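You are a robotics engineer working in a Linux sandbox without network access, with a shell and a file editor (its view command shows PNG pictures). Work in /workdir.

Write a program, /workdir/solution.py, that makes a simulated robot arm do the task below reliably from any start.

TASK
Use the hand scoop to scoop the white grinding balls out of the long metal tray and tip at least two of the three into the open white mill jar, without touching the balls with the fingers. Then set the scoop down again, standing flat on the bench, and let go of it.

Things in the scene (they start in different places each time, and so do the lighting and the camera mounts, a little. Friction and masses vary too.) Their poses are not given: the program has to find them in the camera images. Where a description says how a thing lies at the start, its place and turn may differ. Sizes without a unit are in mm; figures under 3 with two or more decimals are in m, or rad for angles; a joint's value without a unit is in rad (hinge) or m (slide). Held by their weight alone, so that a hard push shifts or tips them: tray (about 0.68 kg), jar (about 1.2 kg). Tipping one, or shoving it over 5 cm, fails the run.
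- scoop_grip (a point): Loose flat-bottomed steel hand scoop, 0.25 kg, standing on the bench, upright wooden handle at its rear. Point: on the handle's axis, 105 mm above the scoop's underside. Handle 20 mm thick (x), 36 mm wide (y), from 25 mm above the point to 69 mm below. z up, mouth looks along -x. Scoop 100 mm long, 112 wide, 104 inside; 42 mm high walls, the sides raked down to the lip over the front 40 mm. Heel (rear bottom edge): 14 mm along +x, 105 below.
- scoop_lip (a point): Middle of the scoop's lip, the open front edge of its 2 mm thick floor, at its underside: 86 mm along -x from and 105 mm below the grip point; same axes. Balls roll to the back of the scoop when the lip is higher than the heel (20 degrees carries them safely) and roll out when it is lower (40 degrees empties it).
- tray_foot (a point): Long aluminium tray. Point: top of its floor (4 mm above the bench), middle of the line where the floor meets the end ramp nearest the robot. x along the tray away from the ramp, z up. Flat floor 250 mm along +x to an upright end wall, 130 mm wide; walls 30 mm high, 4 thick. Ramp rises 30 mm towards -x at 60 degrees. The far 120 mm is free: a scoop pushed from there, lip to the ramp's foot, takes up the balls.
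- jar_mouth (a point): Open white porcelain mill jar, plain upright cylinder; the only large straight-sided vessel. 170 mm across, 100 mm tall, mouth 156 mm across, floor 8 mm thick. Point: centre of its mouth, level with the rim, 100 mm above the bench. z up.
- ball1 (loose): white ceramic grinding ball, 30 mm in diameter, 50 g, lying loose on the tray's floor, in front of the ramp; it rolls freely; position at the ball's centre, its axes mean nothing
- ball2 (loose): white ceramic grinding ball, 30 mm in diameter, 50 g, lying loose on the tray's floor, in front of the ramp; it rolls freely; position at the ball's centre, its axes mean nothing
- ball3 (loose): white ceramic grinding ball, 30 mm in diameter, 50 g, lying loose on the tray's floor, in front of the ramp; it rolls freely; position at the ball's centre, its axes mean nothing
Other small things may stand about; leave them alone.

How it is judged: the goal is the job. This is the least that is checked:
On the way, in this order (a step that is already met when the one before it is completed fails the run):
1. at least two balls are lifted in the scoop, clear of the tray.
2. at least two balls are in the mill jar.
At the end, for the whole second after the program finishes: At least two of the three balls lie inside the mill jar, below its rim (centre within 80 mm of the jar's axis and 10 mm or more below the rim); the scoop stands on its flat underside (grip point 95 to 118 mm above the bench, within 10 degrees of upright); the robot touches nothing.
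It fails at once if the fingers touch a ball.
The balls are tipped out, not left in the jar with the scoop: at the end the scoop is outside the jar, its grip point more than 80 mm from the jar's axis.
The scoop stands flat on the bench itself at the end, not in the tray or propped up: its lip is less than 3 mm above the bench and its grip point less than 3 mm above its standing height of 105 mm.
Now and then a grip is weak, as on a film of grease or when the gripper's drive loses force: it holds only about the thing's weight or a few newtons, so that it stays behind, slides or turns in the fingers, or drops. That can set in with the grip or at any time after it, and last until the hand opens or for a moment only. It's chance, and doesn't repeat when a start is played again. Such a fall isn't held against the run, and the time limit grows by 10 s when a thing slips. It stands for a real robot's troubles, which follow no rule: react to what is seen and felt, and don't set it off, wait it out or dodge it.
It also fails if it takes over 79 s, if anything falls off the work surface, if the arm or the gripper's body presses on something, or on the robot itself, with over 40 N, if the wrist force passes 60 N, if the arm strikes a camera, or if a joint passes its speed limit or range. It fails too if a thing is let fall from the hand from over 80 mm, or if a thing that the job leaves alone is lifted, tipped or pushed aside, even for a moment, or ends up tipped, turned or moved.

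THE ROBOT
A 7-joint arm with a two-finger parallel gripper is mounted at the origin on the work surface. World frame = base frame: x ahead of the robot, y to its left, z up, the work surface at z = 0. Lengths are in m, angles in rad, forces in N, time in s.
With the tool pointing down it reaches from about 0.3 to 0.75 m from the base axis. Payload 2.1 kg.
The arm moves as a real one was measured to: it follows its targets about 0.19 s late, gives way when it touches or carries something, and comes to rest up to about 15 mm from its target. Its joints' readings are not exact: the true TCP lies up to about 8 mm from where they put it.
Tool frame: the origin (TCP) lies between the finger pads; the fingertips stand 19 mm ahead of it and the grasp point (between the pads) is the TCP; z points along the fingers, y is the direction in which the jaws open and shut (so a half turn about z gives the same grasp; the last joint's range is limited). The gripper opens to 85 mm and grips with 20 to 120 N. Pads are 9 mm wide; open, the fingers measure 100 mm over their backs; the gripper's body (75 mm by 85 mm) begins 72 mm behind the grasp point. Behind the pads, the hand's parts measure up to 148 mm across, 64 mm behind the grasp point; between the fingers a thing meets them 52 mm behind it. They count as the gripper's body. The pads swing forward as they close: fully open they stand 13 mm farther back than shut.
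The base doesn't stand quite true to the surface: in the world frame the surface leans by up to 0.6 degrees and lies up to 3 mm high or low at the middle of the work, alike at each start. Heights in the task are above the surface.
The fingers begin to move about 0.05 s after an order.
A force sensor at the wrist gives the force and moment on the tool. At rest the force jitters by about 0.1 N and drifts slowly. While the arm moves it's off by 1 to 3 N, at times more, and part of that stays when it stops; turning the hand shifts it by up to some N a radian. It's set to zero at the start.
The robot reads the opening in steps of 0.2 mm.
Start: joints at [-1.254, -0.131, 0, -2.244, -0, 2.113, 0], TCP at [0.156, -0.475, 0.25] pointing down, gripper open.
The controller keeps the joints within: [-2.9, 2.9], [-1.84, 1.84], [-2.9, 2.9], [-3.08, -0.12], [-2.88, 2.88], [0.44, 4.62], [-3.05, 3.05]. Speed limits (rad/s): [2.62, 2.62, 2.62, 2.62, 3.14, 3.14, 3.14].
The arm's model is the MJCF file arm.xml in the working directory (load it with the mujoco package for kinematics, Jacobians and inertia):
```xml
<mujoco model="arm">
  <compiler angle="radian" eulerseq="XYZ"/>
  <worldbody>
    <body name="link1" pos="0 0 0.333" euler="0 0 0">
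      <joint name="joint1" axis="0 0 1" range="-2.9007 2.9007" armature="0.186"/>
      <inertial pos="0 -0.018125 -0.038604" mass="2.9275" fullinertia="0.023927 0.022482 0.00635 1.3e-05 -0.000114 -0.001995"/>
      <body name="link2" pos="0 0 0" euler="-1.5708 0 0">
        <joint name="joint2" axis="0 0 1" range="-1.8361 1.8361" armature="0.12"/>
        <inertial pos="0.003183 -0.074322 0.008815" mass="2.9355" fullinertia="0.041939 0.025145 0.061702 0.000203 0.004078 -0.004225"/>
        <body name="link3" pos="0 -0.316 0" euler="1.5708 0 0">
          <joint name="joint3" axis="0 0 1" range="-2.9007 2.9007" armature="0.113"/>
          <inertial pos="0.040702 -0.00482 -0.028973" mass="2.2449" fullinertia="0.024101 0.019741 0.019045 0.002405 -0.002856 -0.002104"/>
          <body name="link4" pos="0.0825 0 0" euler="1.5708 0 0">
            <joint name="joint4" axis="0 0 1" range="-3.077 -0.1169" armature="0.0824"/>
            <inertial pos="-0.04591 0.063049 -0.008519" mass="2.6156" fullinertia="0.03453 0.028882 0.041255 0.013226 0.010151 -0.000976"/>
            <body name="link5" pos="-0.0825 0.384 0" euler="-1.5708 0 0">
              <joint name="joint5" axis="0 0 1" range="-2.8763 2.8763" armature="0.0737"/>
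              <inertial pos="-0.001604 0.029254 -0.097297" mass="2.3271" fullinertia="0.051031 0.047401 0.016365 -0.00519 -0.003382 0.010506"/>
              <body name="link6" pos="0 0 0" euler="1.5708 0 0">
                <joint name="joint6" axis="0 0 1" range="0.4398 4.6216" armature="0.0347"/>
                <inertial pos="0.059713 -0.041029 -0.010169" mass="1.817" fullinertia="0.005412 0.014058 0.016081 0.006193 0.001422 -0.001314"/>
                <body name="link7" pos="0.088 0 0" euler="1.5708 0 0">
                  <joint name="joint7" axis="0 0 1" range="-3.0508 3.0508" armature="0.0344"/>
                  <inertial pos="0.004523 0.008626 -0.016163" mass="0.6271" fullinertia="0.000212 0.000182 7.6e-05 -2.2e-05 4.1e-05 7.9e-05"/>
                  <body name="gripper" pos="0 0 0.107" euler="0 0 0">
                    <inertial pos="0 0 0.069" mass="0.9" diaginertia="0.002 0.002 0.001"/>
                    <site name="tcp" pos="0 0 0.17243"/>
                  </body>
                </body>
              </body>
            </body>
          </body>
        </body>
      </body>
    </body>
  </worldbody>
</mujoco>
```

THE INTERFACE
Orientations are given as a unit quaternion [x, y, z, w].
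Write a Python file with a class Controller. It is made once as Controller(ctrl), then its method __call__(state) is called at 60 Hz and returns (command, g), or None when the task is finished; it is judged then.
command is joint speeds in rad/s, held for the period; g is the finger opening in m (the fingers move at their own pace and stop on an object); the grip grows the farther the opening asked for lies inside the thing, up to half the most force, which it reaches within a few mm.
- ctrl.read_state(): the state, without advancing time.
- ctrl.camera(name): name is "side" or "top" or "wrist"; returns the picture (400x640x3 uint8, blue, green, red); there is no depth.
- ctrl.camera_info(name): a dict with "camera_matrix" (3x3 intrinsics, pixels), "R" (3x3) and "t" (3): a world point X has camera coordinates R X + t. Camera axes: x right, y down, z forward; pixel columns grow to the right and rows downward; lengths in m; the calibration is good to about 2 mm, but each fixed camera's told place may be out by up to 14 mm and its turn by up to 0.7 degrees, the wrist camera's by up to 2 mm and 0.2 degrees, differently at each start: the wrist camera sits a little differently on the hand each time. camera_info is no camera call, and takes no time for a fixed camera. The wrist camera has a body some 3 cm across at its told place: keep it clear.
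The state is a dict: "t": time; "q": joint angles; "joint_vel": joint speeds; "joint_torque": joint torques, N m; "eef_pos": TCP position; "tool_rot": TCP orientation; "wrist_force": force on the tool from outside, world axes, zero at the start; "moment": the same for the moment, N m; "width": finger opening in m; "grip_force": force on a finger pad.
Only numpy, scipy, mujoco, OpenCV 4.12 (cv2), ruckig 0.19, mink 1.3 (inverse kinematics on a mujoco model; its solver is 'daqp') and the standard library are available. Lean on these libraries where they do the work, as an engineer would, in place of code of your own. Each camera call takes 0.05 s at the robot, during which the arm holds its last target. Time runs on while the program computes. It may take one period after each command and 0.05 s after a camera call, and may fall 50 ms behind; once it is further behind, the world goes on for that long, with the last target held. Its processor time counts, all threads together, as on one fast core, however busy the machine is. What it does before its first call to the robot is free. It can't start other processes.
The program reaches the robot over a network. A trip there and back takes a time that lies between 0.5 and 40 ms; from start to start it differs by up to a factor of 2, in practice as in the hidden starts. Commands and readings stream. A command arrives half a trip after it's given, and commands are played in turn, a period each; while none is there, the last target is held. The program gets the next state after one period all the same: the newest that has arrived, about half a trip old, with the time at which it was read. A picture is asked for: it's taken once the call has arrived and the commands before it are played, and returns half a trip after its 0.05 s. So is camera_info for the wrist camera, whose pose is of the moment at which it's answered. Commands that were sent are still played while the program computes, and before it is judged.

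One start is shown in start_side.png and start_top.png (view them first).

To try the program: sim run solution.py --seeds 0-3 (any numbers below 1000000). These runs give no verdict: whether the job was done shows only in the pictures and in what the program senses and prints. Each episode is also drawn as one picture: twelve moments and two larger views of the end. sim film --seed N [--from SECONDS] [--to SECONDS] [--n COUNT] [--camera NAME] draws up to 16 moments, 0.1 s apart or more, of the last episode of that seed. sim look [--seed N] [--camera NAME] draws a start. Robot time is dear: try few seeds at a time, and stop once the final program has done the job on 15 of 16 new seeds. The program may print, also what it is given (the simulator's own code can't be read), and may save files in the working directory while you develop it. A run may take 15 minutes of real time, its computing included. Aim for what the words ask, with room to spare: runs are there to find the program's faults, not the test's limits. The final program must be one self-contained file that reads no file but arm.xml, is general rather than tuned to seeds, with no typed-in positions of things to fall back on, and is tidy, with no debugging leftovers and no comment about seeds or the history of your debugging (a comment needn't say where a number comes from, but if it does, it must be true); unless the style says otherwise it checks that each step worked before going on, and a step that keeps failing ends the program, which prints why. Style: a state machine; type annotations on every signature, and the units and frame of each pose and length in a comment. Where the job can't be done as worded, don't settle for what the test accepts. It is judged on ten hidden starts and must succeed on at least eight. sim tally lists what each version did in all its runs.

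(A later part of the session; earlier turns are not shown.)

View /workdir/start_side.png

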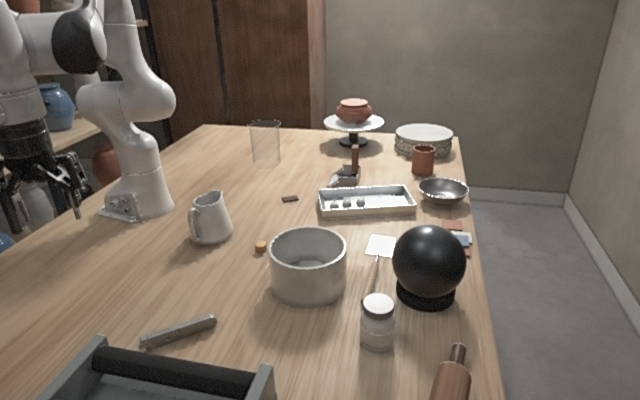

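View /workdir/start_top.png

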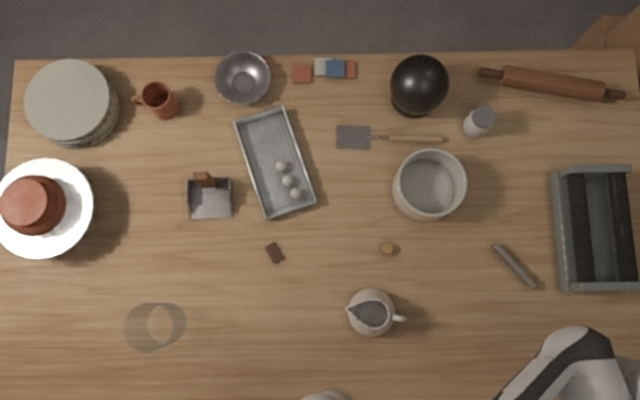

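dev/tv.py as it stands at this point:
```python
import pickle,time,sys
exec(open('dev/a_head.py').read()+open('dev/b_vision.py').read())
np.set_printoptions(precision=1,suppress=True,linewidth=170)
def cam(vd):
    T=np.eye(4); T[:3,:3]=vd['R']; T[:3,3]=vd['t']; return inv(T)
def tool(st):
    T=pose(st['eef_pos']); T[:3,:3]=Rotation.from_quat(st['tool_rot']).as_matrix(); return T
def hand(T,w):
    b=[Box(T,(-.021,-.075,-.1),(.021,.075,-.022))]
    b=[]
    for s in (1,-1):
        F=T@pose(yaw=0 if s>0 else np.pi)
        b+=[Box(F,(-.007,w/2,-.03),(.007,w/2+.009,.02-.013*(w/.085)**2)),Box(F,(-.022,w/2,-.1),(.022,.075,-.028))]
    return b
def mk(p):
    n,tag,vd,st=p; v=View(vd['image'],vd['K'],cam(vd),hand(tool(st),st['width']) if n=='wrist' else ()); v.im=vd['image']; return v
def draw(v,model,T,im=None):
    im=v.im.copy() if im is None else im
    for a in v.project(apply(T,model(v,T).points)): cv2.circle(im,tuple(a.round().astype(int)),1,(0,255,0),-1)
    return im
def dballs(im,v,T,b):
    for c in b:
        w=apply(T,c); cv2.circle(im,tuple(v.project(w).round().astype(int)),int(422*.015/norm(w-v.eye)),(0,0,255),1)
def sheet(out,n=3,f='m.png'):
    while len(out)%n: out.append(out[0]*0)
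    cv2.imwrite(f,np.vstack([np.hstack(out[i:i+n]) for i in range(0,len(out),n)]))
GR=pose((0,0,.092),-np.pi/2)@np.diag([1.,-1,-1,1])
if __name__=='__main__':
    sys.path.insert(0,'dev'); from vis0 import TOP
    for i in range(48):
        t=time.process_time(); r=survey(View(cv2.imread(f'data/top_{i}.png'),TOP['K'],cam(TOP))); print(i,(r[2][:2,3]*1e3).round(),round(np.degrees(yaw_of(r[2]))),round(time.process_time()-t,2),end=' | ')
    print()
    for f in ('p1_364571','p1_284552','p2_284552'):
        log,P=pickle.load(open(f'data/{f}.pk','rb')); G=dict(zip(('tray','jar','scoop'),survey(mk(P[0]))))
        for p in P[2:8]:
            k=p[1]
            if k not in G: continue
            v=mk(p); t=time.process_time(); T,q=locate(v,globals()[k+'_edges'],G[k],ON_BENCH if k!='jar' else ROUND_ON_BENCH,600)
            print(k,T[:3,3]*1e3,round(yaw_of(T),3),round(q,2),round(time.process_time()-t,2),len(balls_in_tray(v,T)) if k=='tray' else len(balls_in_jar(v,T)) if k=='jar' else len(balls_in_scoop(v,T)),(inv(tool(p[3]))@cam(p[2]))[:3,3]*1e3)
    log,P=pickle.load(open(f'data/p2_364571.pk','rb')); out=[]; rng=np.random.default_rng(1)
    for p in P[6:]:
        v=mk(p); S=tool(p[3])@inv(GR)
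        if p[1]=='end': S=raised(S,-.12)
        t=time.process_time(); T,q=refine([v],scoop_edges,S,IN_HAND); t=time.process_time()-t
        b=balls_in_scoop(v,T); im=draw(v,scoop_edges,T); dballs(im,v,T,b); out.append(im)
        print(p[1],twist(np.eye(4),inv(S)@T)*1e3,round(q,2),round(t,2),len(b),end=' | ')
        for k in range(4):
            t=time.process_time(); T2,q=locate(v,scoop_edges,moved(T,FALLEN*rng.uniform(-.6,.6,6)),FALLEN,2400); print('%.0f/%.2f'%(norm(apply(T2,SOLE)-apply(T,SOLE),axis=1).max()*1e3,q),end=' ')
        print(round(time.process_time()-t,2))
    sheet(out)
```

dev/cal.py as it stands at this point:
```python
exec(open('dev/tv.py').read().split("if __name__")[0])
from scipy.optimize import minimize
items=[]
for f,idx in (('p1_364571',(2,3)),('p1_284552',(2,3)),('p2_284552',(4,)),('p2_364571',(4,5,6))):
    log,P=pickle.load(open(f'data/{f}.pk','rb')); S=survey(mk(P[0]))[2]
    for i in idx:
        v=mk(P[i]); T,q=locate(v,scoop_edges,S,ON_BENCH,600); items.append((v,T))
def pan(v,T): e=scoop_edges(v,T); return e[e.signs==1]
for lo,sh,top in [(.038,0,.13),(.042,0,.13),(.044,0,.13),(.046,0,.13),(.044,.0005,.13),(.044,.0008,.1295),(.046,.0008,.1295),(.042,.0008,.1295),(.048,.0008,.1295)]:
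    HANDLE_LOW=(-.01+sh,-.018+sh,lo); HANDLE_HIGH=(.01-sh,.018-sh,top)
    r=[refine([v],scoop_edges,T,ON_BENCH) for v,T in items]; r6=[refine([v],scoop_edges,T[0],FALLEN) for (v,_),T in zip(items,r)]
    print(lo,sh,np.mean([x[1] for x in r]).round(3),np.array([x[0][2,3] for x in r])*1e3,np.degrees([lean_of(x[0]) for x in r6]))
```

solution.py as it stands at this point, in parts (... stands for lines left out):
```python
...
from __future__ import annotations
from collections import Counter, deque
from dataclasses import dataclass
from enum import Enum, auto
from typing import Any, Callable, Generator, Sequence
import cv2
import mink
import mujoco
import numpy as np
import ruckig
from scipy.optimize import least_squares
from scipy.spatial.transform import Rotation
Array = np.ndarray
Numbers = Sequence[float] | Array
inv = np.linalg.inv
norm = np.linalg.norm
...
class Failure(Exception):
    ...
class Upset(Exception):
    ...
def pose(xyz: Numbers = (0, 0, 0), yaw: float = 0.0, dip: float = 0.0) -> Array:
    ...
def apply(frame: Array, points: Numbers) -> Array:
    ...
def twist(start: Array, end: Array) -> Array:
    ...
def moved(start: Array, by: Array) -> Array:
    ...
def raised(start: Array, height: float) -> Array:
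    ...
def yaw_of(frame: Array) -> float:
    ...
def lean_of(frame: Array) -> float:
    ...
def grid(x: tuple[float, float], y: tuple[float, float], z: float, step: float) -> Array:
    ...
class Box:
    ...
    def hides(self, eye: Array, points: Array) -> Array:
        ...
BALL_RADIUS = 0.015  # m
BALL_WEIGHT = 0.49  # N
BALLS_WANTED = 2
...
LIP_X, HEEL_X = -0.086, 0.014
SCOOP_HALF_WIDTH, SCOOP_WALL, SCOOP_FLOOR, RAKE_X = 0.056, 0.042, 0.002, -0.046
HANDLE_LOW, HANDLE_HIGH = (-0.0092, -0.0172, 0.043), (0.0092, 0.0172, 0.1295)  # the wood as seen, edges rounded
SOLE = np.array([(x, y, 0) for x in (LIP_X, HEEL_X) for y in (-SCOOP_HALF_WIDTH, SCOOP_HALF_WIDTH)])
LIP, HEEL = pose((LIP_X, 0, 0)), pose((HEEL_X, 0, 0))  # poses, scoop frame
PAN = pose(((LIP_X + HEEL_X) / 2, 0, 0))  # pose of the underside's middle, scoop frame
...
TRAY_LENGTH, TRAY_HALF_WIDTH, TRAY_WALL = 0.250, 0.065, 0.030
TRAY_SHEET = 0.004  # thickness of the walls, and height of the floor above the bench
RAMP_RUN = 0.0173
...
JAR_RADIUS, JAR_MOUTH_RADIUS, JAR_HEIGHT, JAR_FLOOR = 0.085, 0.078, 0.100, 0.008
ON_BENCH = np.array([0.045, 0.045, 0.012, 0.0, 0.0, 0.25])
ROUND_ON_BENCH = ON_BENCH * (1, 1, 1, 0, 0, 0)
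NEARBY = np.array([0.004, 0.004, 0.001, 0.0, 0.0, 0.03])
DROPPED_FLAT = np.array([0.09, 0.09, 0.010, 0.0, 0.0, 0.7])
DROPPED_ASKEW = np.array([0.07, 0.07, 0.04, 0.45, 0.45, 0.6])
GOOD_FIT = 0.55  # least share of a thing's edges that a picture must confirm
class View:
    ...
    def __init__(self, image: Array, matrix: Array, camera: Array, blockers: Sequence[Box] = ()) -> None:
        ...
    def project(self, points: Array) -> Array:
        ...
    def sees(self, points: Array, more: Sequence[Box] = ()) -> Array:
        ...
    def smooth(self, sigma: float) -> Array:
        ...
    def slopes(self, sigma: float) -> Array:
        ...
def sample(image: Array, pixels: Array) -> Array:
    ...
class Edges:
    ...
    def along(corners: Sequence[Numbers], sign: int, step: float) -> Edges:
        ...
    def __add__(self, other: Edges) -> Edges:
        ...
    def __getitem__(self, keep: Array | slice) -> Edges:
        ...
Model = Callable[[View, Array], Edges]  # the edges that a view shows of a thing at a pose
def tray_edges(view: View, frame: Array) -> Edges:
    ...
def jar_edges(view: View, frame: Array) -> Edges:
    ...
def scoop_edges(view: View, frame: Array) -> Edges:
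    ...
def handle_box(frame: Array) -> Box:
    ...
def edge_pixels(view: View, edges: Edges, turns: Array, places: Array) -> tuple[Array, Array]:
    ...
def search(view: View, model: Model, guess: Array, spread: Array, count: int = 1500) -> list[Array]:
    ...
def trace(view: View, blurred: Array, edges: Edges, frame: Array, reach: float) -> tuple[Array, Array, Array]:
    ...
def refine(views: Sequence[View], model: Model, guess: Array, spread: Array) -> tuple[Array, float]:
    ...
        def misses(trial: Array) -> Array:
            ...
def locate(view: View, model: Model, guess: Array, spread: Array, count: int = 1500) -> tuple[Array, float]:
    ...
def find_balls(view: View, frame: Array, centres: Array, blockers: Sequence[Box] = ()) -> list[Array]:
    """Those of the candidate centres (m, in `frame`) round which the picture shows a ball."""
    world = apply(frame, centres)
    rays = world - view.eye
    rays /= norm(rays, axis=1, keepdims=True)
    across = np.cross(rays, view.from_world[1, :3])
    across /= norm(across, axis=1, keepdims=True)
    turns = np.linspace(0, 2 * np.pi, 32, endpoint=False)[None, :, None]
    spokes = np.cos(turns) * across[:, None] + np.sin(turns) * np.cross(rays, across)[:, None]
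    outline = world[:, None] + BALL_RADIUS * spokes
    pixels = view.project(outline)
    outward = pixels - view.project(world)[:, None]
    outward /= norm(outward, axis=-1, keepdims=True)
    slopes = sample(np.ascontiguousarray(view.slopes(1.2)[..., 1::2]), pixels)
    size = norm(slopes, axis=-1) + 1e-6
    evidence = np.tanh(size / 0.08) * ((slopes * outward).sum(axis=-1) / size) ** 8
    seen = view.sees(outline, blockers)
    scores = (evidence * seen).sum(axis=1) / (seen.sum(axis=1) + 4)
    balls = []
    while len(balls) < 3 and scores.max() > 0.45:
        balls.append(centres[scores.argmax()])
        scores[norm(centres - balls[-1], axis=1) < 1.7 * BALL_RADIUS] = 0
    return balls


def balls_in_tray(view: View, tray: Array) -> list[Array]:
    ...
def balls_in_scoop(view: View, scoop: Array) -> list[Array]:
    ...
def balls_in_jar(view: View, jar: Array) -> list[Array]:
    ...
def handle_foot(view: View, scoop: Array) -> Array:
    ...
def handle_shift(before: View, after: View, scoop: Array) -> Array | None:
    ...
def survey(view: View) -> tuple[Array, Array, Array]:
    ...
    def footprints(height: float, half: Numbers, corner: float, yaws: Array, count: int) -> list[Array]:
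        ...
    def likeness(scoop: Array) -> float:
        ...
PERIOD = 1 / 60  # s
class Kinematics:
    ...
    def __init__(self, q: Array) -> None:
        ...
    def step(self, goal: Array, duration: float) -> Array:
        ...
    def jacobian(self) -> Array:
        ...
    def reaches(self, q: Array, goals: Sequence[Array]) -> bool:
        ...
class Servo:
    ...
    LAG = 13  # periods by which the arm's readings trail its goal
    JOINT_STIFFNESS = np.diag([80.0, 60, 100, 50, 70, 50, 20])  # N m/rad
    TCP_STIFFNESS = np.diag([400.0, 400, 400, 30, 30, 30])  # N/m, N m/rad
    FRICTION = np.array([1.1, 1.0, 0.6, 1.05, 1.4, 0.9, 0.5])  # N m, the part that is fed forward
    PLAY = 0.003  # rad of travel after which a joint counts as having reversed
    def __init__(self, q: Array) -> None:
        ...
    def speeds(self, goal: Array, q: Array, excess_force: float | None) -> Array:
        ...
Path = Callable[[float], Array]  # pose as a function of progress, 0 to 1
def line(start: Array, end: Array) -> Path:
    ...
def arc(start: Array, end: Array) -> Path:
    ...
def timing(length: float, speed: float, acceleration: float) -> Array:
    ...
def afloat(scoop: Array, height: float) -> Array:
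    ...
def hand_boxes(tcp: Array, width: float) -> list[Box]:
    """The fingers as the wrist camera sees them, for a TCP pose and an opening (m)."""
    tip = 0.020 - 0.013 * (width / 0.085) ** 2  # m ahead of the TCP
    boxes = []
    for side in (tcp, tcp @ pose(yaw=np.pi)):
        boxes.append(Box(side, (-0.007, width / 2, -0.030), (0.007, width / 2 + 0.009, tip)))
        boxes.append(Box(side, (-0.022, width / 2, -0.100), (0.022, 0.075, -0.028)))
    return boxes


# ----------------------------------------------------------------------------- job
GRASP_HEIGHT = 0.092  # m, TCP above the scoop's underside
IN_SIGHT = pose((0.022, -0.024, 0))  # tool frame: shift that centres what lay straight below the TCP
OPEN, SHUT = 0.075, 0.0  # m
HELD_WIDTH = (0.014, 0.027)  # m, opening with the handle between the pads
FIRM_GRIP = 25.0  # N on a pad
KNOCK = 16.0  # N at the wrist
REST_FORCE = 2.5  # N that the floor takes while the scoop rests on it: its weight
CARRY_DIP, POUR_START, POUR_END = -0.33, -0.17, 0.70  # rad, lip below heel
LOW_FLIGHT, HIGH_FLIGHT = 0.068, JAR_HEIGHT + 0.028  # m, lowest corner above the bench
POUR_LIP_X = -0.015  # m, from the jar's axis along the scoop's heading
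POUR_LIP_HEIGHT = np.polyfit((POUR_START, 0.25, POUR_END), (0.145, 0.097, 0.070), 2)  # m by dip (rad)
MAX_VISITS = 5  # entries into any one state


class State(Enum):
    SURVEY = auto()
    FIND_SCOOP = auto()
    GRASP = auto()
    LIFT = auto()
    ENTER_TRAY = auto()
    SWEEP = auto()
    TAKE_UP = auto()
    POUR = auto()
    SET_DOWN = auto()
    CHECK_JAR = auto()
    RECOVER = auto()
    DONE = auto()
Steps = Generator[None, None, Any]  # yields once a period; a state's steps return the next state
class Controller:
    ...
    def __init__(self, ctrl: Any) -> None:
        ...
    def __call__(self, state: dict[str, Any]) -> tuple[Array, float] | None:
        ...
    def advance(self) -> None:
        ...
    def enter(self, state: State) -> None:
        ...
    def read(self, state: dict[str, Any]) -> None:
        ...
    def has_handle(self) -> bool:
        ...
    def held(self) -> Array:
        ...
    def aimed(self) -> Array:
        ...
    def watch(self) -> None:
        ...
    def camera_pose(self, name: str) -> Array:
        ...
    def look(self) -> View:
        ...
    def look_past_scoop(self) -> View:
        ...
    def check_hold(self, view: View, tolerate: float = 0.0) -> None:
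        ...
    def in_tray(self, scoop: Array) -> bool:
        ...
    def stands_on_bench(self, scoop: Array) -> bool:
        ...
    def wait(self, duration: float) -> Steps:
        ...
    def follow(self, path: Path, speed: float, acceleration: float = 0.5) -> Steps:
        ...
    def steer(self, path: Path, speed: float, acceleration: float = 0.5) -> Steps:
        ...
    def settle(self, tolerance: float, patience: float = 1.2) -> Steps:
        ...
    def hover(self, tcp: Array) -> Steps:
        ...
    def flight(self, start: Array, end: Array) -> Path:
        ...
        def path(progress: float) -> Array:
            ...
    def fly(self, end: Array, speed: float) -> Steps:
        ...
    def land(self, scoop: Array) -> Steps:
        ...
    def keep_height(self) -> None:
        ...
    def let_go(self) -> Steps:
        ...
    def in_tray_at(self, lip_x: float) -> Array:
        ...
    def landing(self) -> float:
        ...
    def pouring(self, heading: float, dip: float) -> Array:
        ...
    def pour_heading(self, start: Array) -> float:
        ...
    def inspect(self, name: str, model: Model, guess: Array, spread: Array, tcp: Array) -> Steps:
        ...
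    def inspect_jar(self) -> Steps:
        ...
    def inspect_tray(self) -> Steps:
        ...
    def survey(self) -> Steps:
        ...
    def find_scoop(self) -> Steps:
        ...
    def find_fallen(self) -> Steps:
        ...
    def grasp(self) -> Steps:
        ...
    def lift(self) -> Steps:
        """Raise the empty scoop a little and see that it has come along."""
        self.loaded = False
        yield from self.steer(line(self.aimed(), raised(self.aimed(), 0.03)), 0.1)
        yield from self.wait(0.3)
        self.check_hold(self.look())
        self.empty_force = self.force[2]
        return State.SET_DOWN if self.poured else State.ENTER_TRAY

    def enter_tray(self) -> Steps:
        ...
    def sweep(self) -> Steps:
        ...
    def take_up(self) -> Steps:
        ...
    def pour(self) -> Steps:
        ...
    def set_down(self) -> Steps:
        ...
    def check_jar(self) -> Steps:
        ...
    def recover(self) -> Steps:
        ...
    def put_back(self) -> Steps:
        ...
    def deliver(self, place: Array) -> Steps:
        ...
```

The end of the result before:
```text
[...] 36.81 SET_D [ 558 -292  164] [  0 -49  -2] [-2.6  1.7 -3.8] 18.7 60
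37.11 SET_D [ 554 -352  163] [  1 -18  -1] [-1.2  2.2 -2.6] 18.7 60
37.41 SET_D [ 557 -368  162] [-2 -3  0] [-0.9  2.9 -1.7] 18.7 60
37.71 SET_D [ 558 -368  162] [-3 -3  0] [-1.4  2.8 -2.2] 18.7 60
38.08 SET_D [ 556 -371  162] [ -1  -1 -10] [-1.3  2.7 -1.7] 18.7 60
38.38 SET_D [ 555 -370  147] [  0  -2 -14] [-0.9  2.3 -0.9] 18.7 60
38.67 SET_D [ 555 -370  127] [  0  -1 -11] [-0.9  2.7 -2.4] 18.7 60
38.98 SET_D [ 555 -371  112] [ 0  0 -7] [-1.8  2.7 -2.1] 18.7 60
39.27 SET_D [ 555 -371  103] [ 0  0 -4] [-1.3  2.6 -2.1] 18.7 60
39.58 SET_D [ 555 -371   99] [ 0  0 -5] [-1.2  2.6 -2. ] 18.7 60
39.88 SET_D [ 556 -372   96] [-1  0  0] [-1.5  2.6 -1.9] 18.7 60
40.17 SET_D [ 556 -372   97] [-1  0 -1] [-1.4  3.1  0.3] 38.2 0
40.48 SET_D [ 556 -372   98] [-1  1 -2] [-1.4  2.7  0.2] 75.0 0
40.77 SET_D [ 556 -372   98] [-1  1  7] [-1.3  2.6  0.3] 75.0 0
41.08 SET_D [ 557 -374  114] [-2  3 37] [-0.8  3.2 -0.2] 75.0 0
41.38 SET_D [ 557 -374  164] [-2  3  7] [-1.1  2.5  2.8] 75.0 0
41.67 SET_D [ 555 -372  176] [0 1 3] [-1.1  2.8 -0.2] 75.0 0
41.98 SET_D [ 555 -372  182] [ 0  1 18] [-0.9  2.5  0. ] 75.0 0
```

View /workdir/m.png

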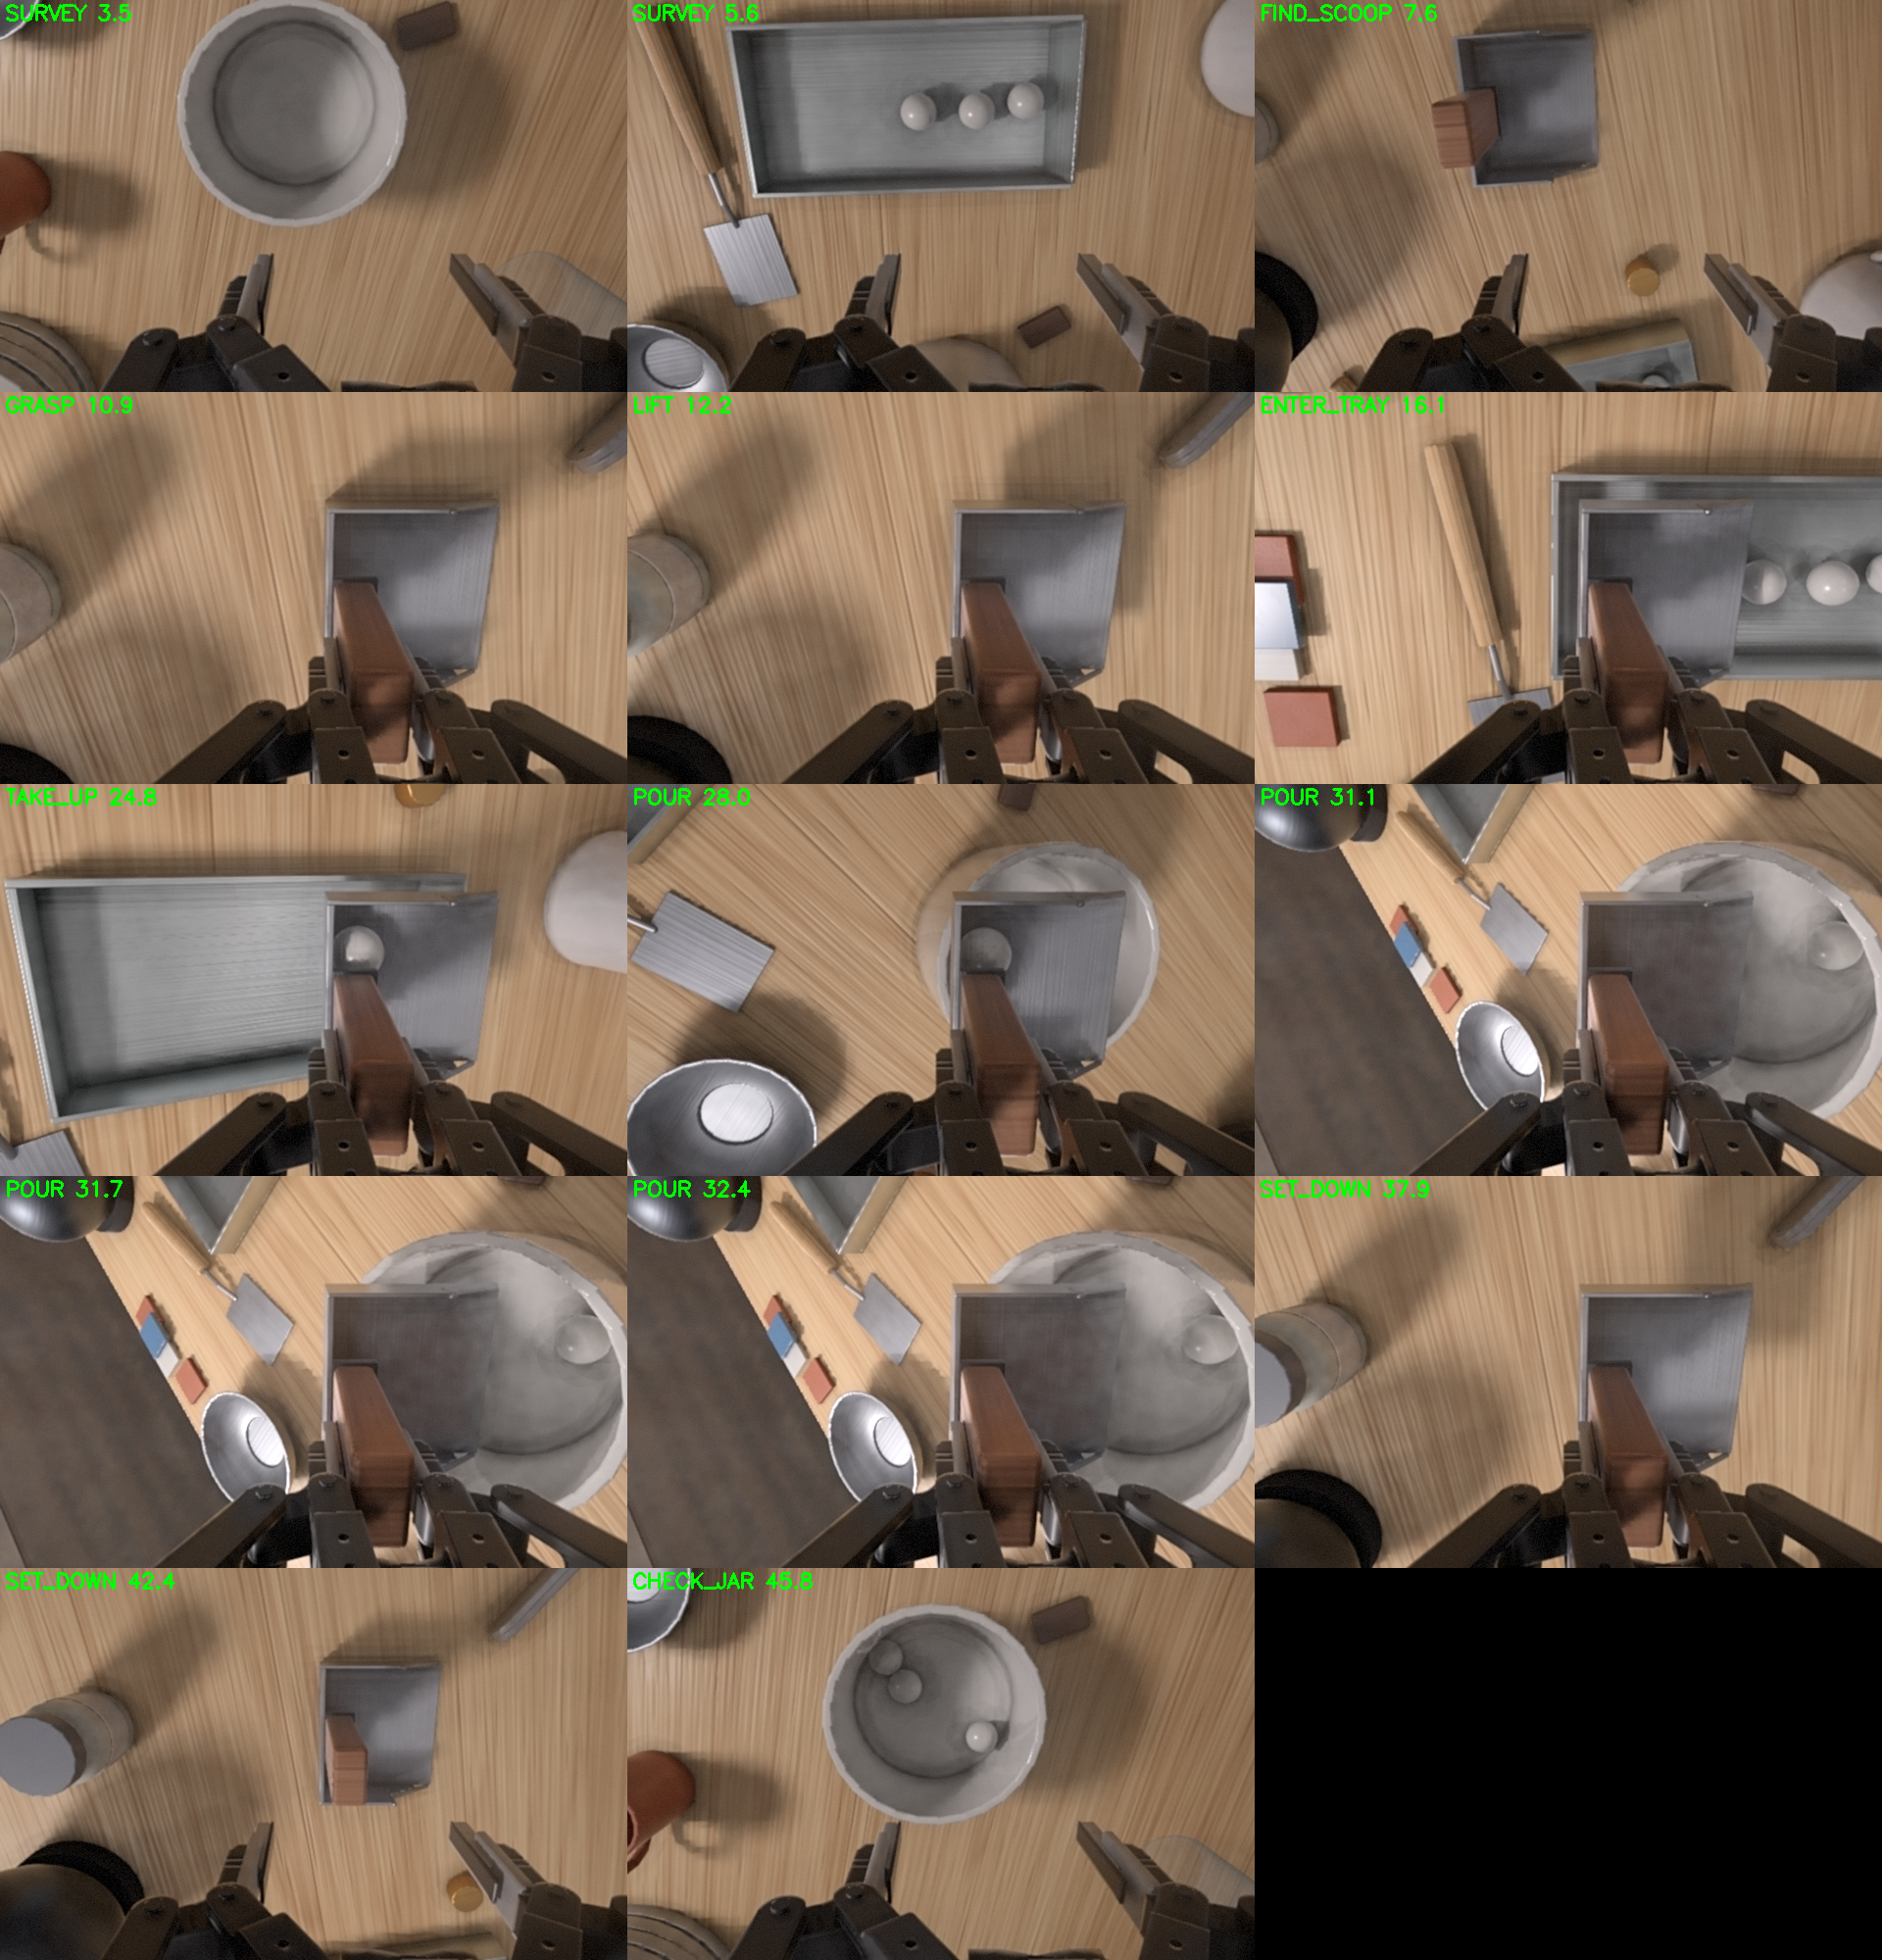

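```bash
cd /workdir; cat > dev/ov.py <<'E'
import pickle,time,sys
src=open('solution.py').read().replace("balls.append(centres[scores.argmax()])","balls.append(centres[scores.argmax()]); SC.append('%.2f/%d'%(scores.max(),seen[scores.argmax()].sum()))").replace("    return balls\n","    SC.append('(%.2f)'%scores.max()); return balls\n")
exec(src); SC=[]
t=open('dev/tv.py').read(); exec(t[t.index('np.set_print'):t.index('GR=')].replace('hand(tool','hand_boxes(tool'))
def drawq(v,model,T,im):
    e=model(v,T); st,n,f=trace(v,v.smooth(.8),e,T,2.5); px=v.project(apply(T,e.points)); g=f&(abs(((st-px)*n).sum(1))<1.5)
    for a,k in zip(px,g): cv2.circle(im,tuple(a.round().astype(int)),1,(0,255,0) if k else (0,0,255),-1)
if __name__=='__main__':
  out=[]
  for f in sys.argv[1:]:
    log,P=pickle.load(open(f'data/r_{f}.pk','rb')); ts=np.array([l['t'] for l in log])
    for i,p in enumerate(P[1:]):
        v=mk(p); l=log[min(np.searchsorted(ts,p[3]['t'])+1,len(log)-1)]; im=v.im.copy(); SC.clear(); S=tool(p[3])@inv(l['hold'])
        if p[1]=='CHECK_JAR' or i==0: dballs(im,v,l['jar'],balls_in_jar(v,l['jar']))
        elif i==1: drawq(v,tray_edges,l['tray'],im); dballs(im,v,l['tray'],balls_in_tray(v,l['tray'])); out.append(im)
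        elif p[3]['width']>.05: drawq(v,scoop_edges,l['scoop'],im); dballs(im,v,l['scoop'],balls_in_scoop(v,l['scoop'])); out+=[im]*(i==2)
        else:
            drawq(v,scoop_edges,S,im); b=balls_in_scoop(v,S); dballs(im,v,S,b)
            if p[1]=='ENTER_TRAY': drawq(v,tray_edges,l['tray'],im)
            if p[1] in('ENTER_TRAY','TAKE_UP') or i in(3,8): out.append(im)
        print(p[1][:5],*SC,end=' | ')
    print()
  sheet(out)
E
python3 dev/ov.py 3468 25938
```

View /workdir/m.png

```text
SURVE (0.25) | SURVE 0.75/32 0.64/32 0.62/32 (0.40) | FIND_ (0.44) | GRASP (0.42) | LIFT (0.38) | ENTER (0.38) | TAKE_ 0.68/19 0.57/6 0.56/32 (0.27) | POUR 0.76/24 0.65/8 (0.31) | POUR 0.46/32 (0.32) | POUR 0.46/32 (0.34) | POUR 0.49/32 (0.36) | SET_D (0.41) | SET_D 0.46/9 (0.36) | CHECK 0.74/32 0.73/32 0.63/32 (0.31) | 
SURVE (0.29) | SURVE 0.68/32 0.67/32 0.62/32 (0.37) | FIND_ (0.39) | GRASP (0.36) | LIFT (0.35) | ENTER (0.36) | TAKE_ 0.75/22 (0.32) | POUR 0.73/22 (0.32) | POUR 0.49/5 (0.28) | POUR 0.50/5 (0.27) | POUR 0.50/5 (0.29) | SET_D (0.34) | SET_D (0.41) | CHECK 0.78/32 0.74/32 0.70/32 (0.35) |
```

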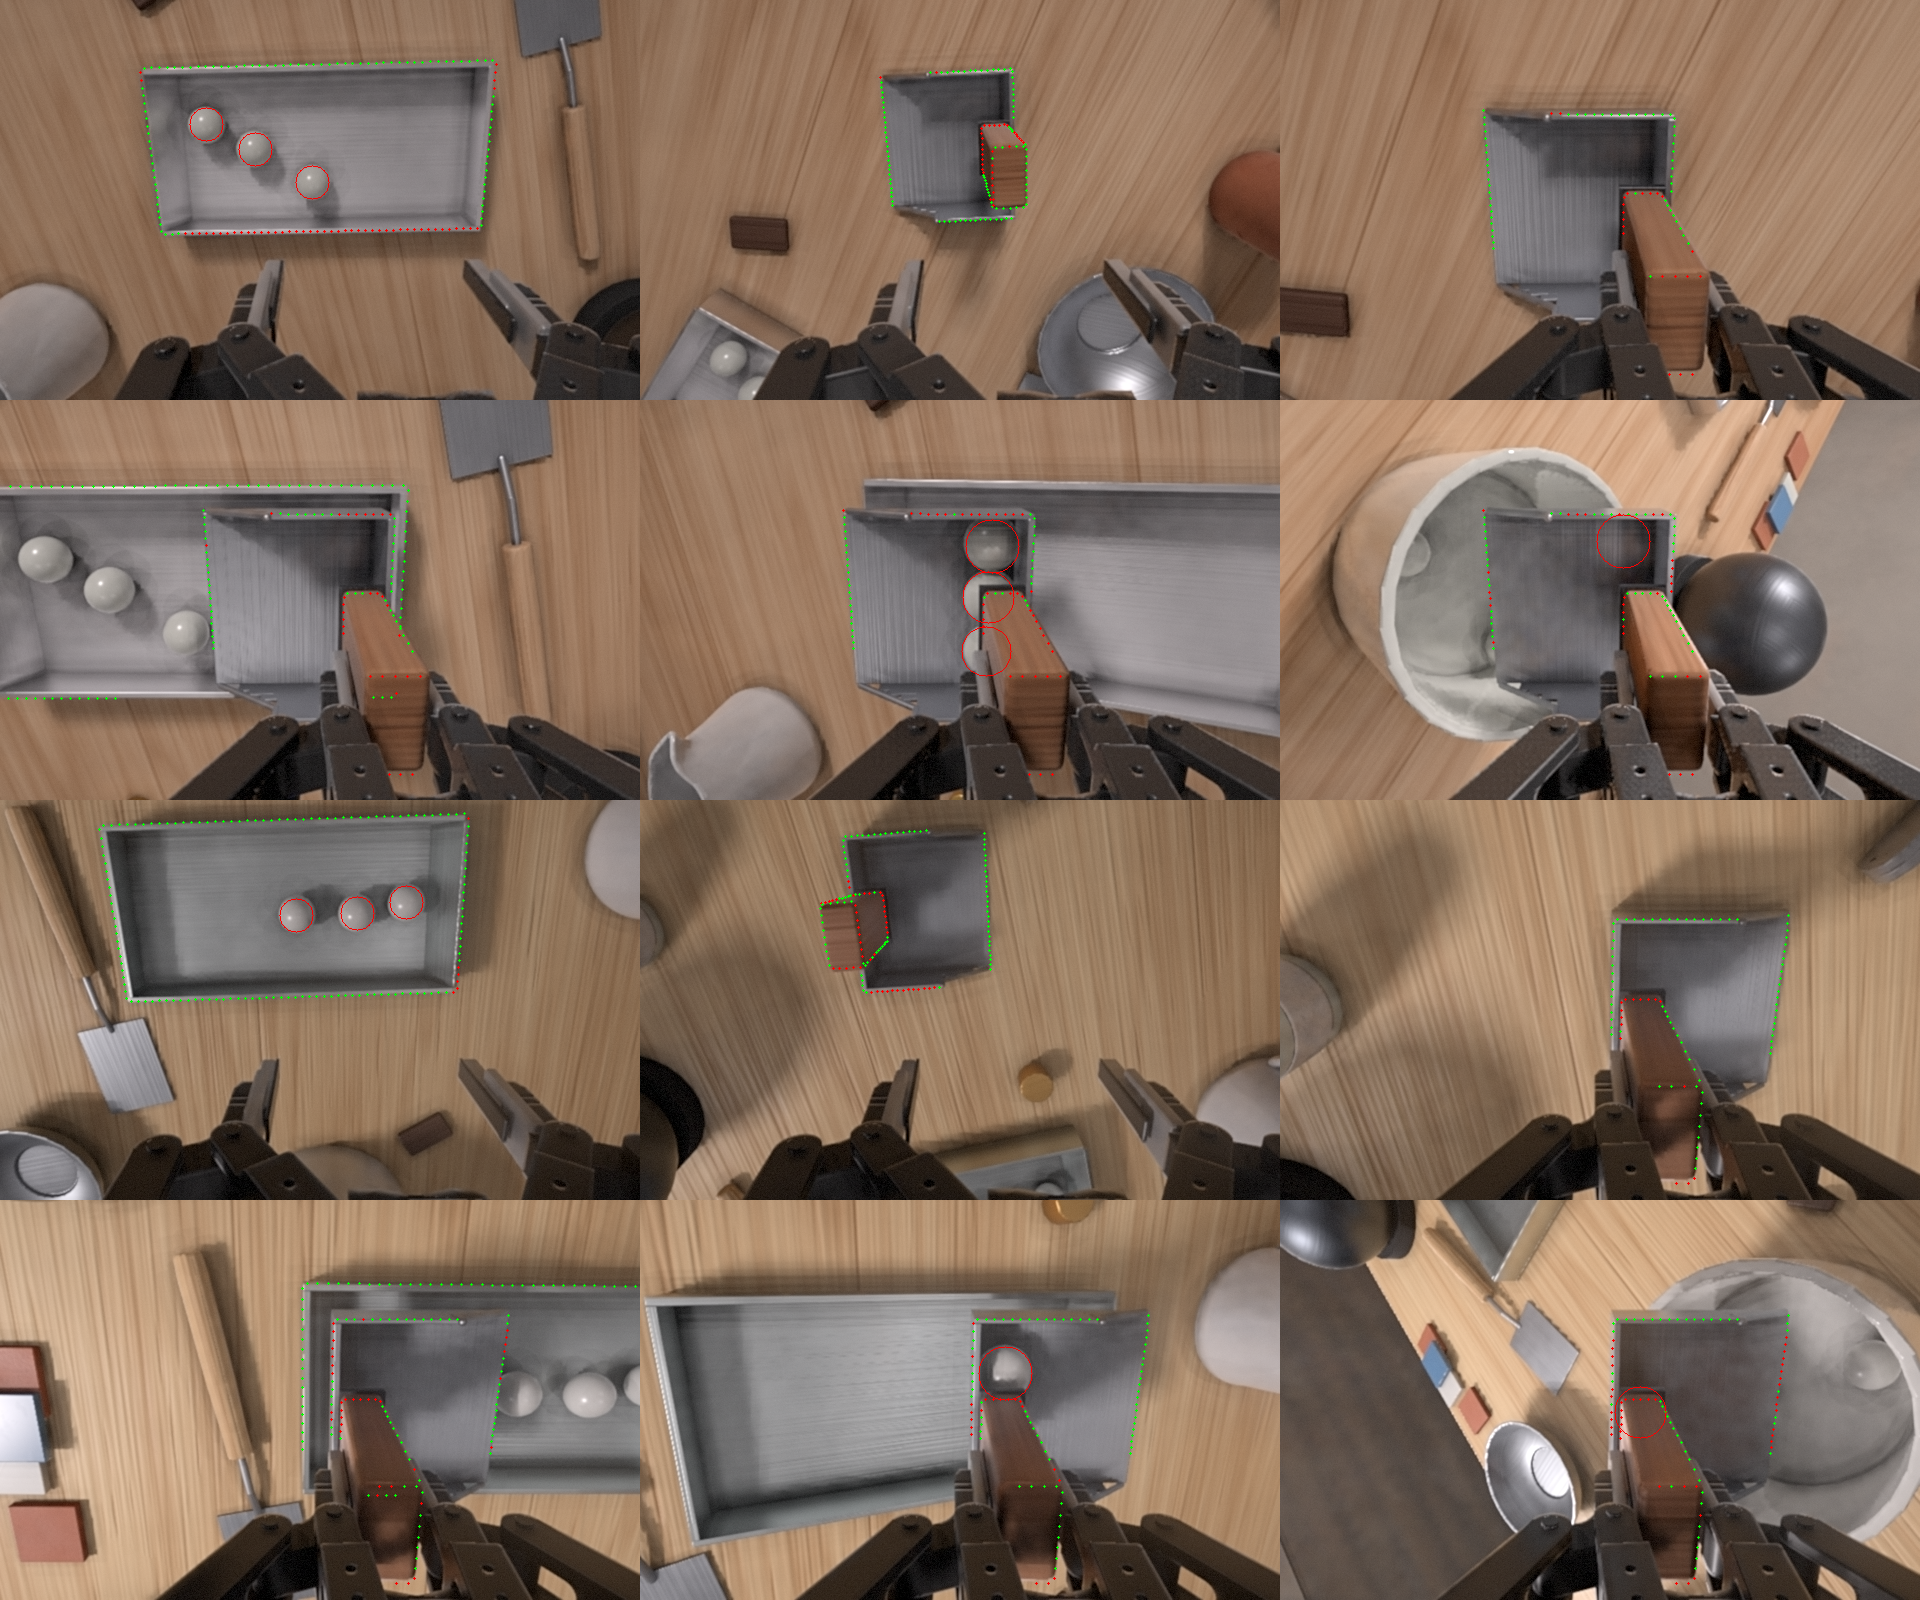

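```bash
cd /workdir; cat > dev/dist.py <<'E'
exec(open('dev/ov.py').read().split("if __name__")[0])
np.set_printoptions(precision=2)
for f in ('3468','25938'):
    log,P=pickle.load(open(f'data/r_{f}.pk','rb')); ts=np.array([l['t'] for l in log])
    for i,model,key in ((2,tray_edges,'tray'),(3,scoop_edges,'scoop'),(4,scoop_edges,'hold')):
        p=P[i]; v=mk(p); l=log[np.searchsorted(ts,p[3]['t'])+1]; T=l[key] if key!='hold' else tool(p[3])@inv(l['hold'])
        e=model(v,T); st,n,fd=trace(v,v.smooth(.8),e,T,5); r=((st-v.project(apply(T,e.points)))*n).sum(1)
        print(f,key,T[:3,3]*1e3,'jar z',l['jar'][2,3]*1e3)
        br=[0]+[k+1 for k in range(len(r)-1) if norm(e.tangents[k]-e.tangents[k+1])>.1]+[len(r)]
        for a,b in zip(br,br[1:]): print('   ',(e.points[a]*1e3).round(),e.tangents[a].round(),e.signs[a],np.array([np.median(x) for x in np.array_split(r[a:b],min(b-a,5))]).round(1),fd[a:b].mean().round(1))
E
python3 dev/dist.py
```

```text
3468 tray [455.66  29.31   7.26] jar z 4.796395552967421
    [-18. -69.  30.] [1. 0. 0.] 1 [2.3 2.5 2.6 2.7 2.8] 1.0
    [254. -66.  30.] [0. 1. 0.] 1 [ 0.2 -0.1 -0.4 -0.7 -1.6] 1.0
    [251.  69.  30.] [-1.  0.  0.] 1 [-0.1  0.1  0.4  0.2  0.1] 1.0
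    [-21.  66.  30.] [ 0. -1.  0.] 1 [-0.5 -0.5 -0.  -0.3 -0. ] 1.0
3468 scoop [629.39 327.76   2.8 ] jar z 4.796395552967421
    [-44. -56.  42.] [1. 0. 0.] 1 [0.6 0.4 0.5 0.8 0.2] 1.0
    [14. 22. 42.] [0. 1. 0.] 1 [0.6 0.7 0.2 0.5 0.5] 1.0
    [12. 56. 42.] [-1.  0.  0.] 1 [ 0.2  0.1  0.2  0.1 -0.7] 1.0
    [-86.  54.   2.] [ 0. -1.  0.] 1 [-0.2  0.  -0.3  0.1 -0.3] 1.0
    [ -9. -17.  47.] [0. 0. 1.] -1 [ 0.2 -0.4  0.6  1.5  0.5] 1.0
    [ -9. -15. 130.] [0. 1. 0.] 0 [-0.3 -1.7 -2.2 -1.6 -2.1] 1.0
    [-9. 15. 43.] [ 0. -1.  0.] -1 [2.9 2.6 2.3 2.6 2.6] 1.0
    [ -7.  17. 130.] [1. 0. 0.] 0 [ 1.  -1.2 -1.7 -1.2 -1.5] 1.0
    [  9.  17. 126.] [ 0.  0. -1.] -1 [-2.2 -1.9 -0.9 -0.5  1.9] 1.0
    [ 7. 17. 43.] [-1.  0.  0.] -1 [2.7 3.4 2.5 2.5 3.4] 1.0
    [ -7. -17. 130.] [1. 0. 0.] -1 [-0.6 -0.2 -0.3 -0.6 -1. ] 1.0
    [  9. -15. 130.] [0. 1. 0.] -1 [-0.4  0.  -0.1  0.  -0.1] 1.0
3468 hold [631.07 331.36   5.89] jar z 4.796395552967421
    [14. 18. 42.] [0. 1. 0.] 1 [-0.   0.2  0.3  0.2  0.2] 1.0
    [12. 56. 42.] [-1.  0.  0.] 1 [-0.3 -0.3 -0.3 -0.3 -2.5] 1.0
    [-86.  54.   2.] [ 0. -1.  0.] 1 [0.2 0.1 0.2 0.1 3.2] 1.0
    [ -7.  17. 130.] [1. 0. 0.] 0 [-0.7 -3.4 -3.5 -3.4 -4.5] 1.0
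    [  9.  17. 111.] [ 0.  0. -1.] -1 [ 1.4  0.5 -0.2 -1.   2.1] 1.0
    [ 7. 17. 43.] [-1.  0.  0.] -1 [4.8 5.3 5.3 5.1 4.6] 1.0
    [  0. -17. 130.] [1. 0. 0.] -1 [-3.4 -3.5 -3.6] 1.0
25938 tray [453.56 -68.56  10.41] jar z 4.998643846171551
    [-18. -69.  30.] [1. 0. 0.] 1 [-0.4  0.   0.   0.2 -0.1] 1.0
    [254. -66.  30.] [0. 1. 0.] 1 [ 0.3  0.   0.1 -0.  -0.5] 1.0
    [251.  69.  30.] [-1.  0.  0.] 1 [ 0.5 -0.  -0.1 -0.2 -0.1] 1.0
    [-21.  66.  30.] [ 0. -1.  0.] 1 [-1.9 -0.9  0.3  0.8  0.7] 1.0
25938 scoop [ 553.09 -370.46    3.39] jar z 4.998643846171551
    [-44. -56.  42.] [1. 0. 0.] 1 [-0.2  0.1  0.1  0.1 -0.1] 1.0
    [ 14. -54.  42.] [0. 1. 0.] 1 [1.5 1.  1.7 1.  1.2] 1.0
    [12. 56. 42.] [-1.  0.  0.] 1 [-2.1 -2.3 -2.3 -2.  -1.8] 1.0
    [-86.  54.   2.] [ 0. -1.  0.] 1 [-0.5 -0.1  0.3 -0.   0.5] 1.0
    [ -9. -15. 130.] [0. 1. 0.] 0 [3.5 3.  2.2 1.9 1.5] 1.0
    [ -9.  17. 126.] [ 0.  0. -1.] -1 [ 0.5  1.1 -0.9  0.4 -0.3] 1.0
    [-9. 15. 43.] [ 0. -1.  0.] -1 [3.5 3.6 3.5 3.8 3.5] 1.0
    [ -7. -17.  43.] [1. 0. 0.] -1 [4.2 4.7 5.  4.6 1.4] 1.0
    [  9. -17.  47.] [0. 0. 1.] -1 [ 1.  -5.5 -4.9 -2.9 -2.3] 1.0
    [ -7. -17. 130.] [1. 0. 0.] 0 [-0.7 -0.9 -0.7  0.1 -1.5] 1.0
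    [  9. -15. 130.] [0. 1. 0.] -1 [-0.5  0.  -0.1 -0.5 -0.6] 1.0
    [  7.  17. 130.] [-1.  0.  0.] -1 [2.7 3.1 3.3 3.  2.4] 1.0
25938 hold [ 556.13 -371.85    7.04] jar z 4.998643846171551
    [-44. -56.  42.] [1. 0. 0.] 1 [ 0.2  0.3  0.1 -0.  -0.3] 1.0
    [ 14. -54.  42.] [0. 1. 0.] 1 [-0.1 -0.3  0.1 -0.3  0.1] 1.0
    [-86.  30.   2.] [ 0. -1.  0.] 1 [-0.2 -0.2 -0.1 -0.1  0.5] 1.0
    [  9. -15.  43.] [0. 1. 0.] -1 [-2.3 -4.3 -5.5  3.2  3. ] 1.0
    [ -7. -17.  43.] [1. 0. 0.] -1 [5.4 5.5 5.5 5.1 3.6] 1.0
    [ -9. -17. 126.] [ 0.  0. -1.] -1 [-1.2 -0.6 -0.3 -0.1  2.1] 1.0
    [ -7. -17. 130.] [1. 0. 0.] 0 [ 1.  -3.1  0.1 -0. ] 1.0
    [ -4.  17. 130.] [-1.  0.  0.] -1 [-4.7 -5.5] 1.0
    [ -9.  15. 130.] [ 0. -1.  0.] -1 [-2.7  0.2  0.6  0.4  0.3] 1.0
```

```bash
cd /workdir; cat > dev/cal.py <<'E'
s=open('dev/ov.py').read().split("if __name__")[0].replace("exec(src)","exec(src.replace('Edges.along([a, b],','Edges.along([tp(a), tp(b)],'))")
exec(s)
def tp(a): return np.array(a)*((TX,TY,1) if a[2]>.1 else 1)
TX=TY=1
items=[]
for f,idx in (('p1_364571',(2,3)),('p1_284552',(2,3)),('p2_284552',(4,)),('p2_364571',(4,5,6)),('r_3468',(3,-2)),('r_25938',(3,-2))):
    log,P=pickle.load(open(f'data/{f}.pk','rb')); S=survey(mk(P[0]))[2]
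    for i in idx:
        v=mk(P[i]); T,q=locate(v,scoop_edges,S,ON_BENCH,600); items.append((v,T))
def ev(x):
    global HANDLE_LOW,HANDLE_HIGH,TX,TY
    HANDLE_LOW=(-x[0],-x[1],x[2]); HANDLE_HIGH=(x[0],x[1],x[3]); TX=x[4]/x[0]; TY=x[5]/x[1]
    r=[refine([v],scoop_edges,T,ON_BENCH) for v,T in items]; return np.mean([a[1] for a in r]),r
x=np.array([10,18,40,129.5,9.2,17])*1e-3; best=ev(x)[0]
for it in range(3):
    for k,st in enumerate((.5,.5,2,.5,.4,.4)):
        for sg in (1,-1):
            y=x.copy(); y[k]+=sg*st*1e-3; q=ev(y)[0]
            if q>best: x,best=y,q
    print(x*1e3,best)
r=ev(x)[1]; print([round(a[1],2) for a in r],np.array([a[0][2,3] for a in r])*1e3)
E
OMP_NUM_THREADS=1 python3 dev/cal.py
```

```text
[ 10.5  18.   40.  129.    9.6  16.6] 0.7896730733777041
[ 10.   18.   38.  129.5   9.6  16.6] 0.805543593236484
[ 10.   18.   38.  130.    9.6  16.6] 0.8058868167395152
[0.79, 0.88, 0.81, 0.84, 0.81, 0.88, 0.78, 0.69, 0.85, 0.85, 0.74, 0.75] [0.8 1.9 2.6 1.5 2.1 1.6 1.2 2.3 2.  1.5 1.6 6.7]
```

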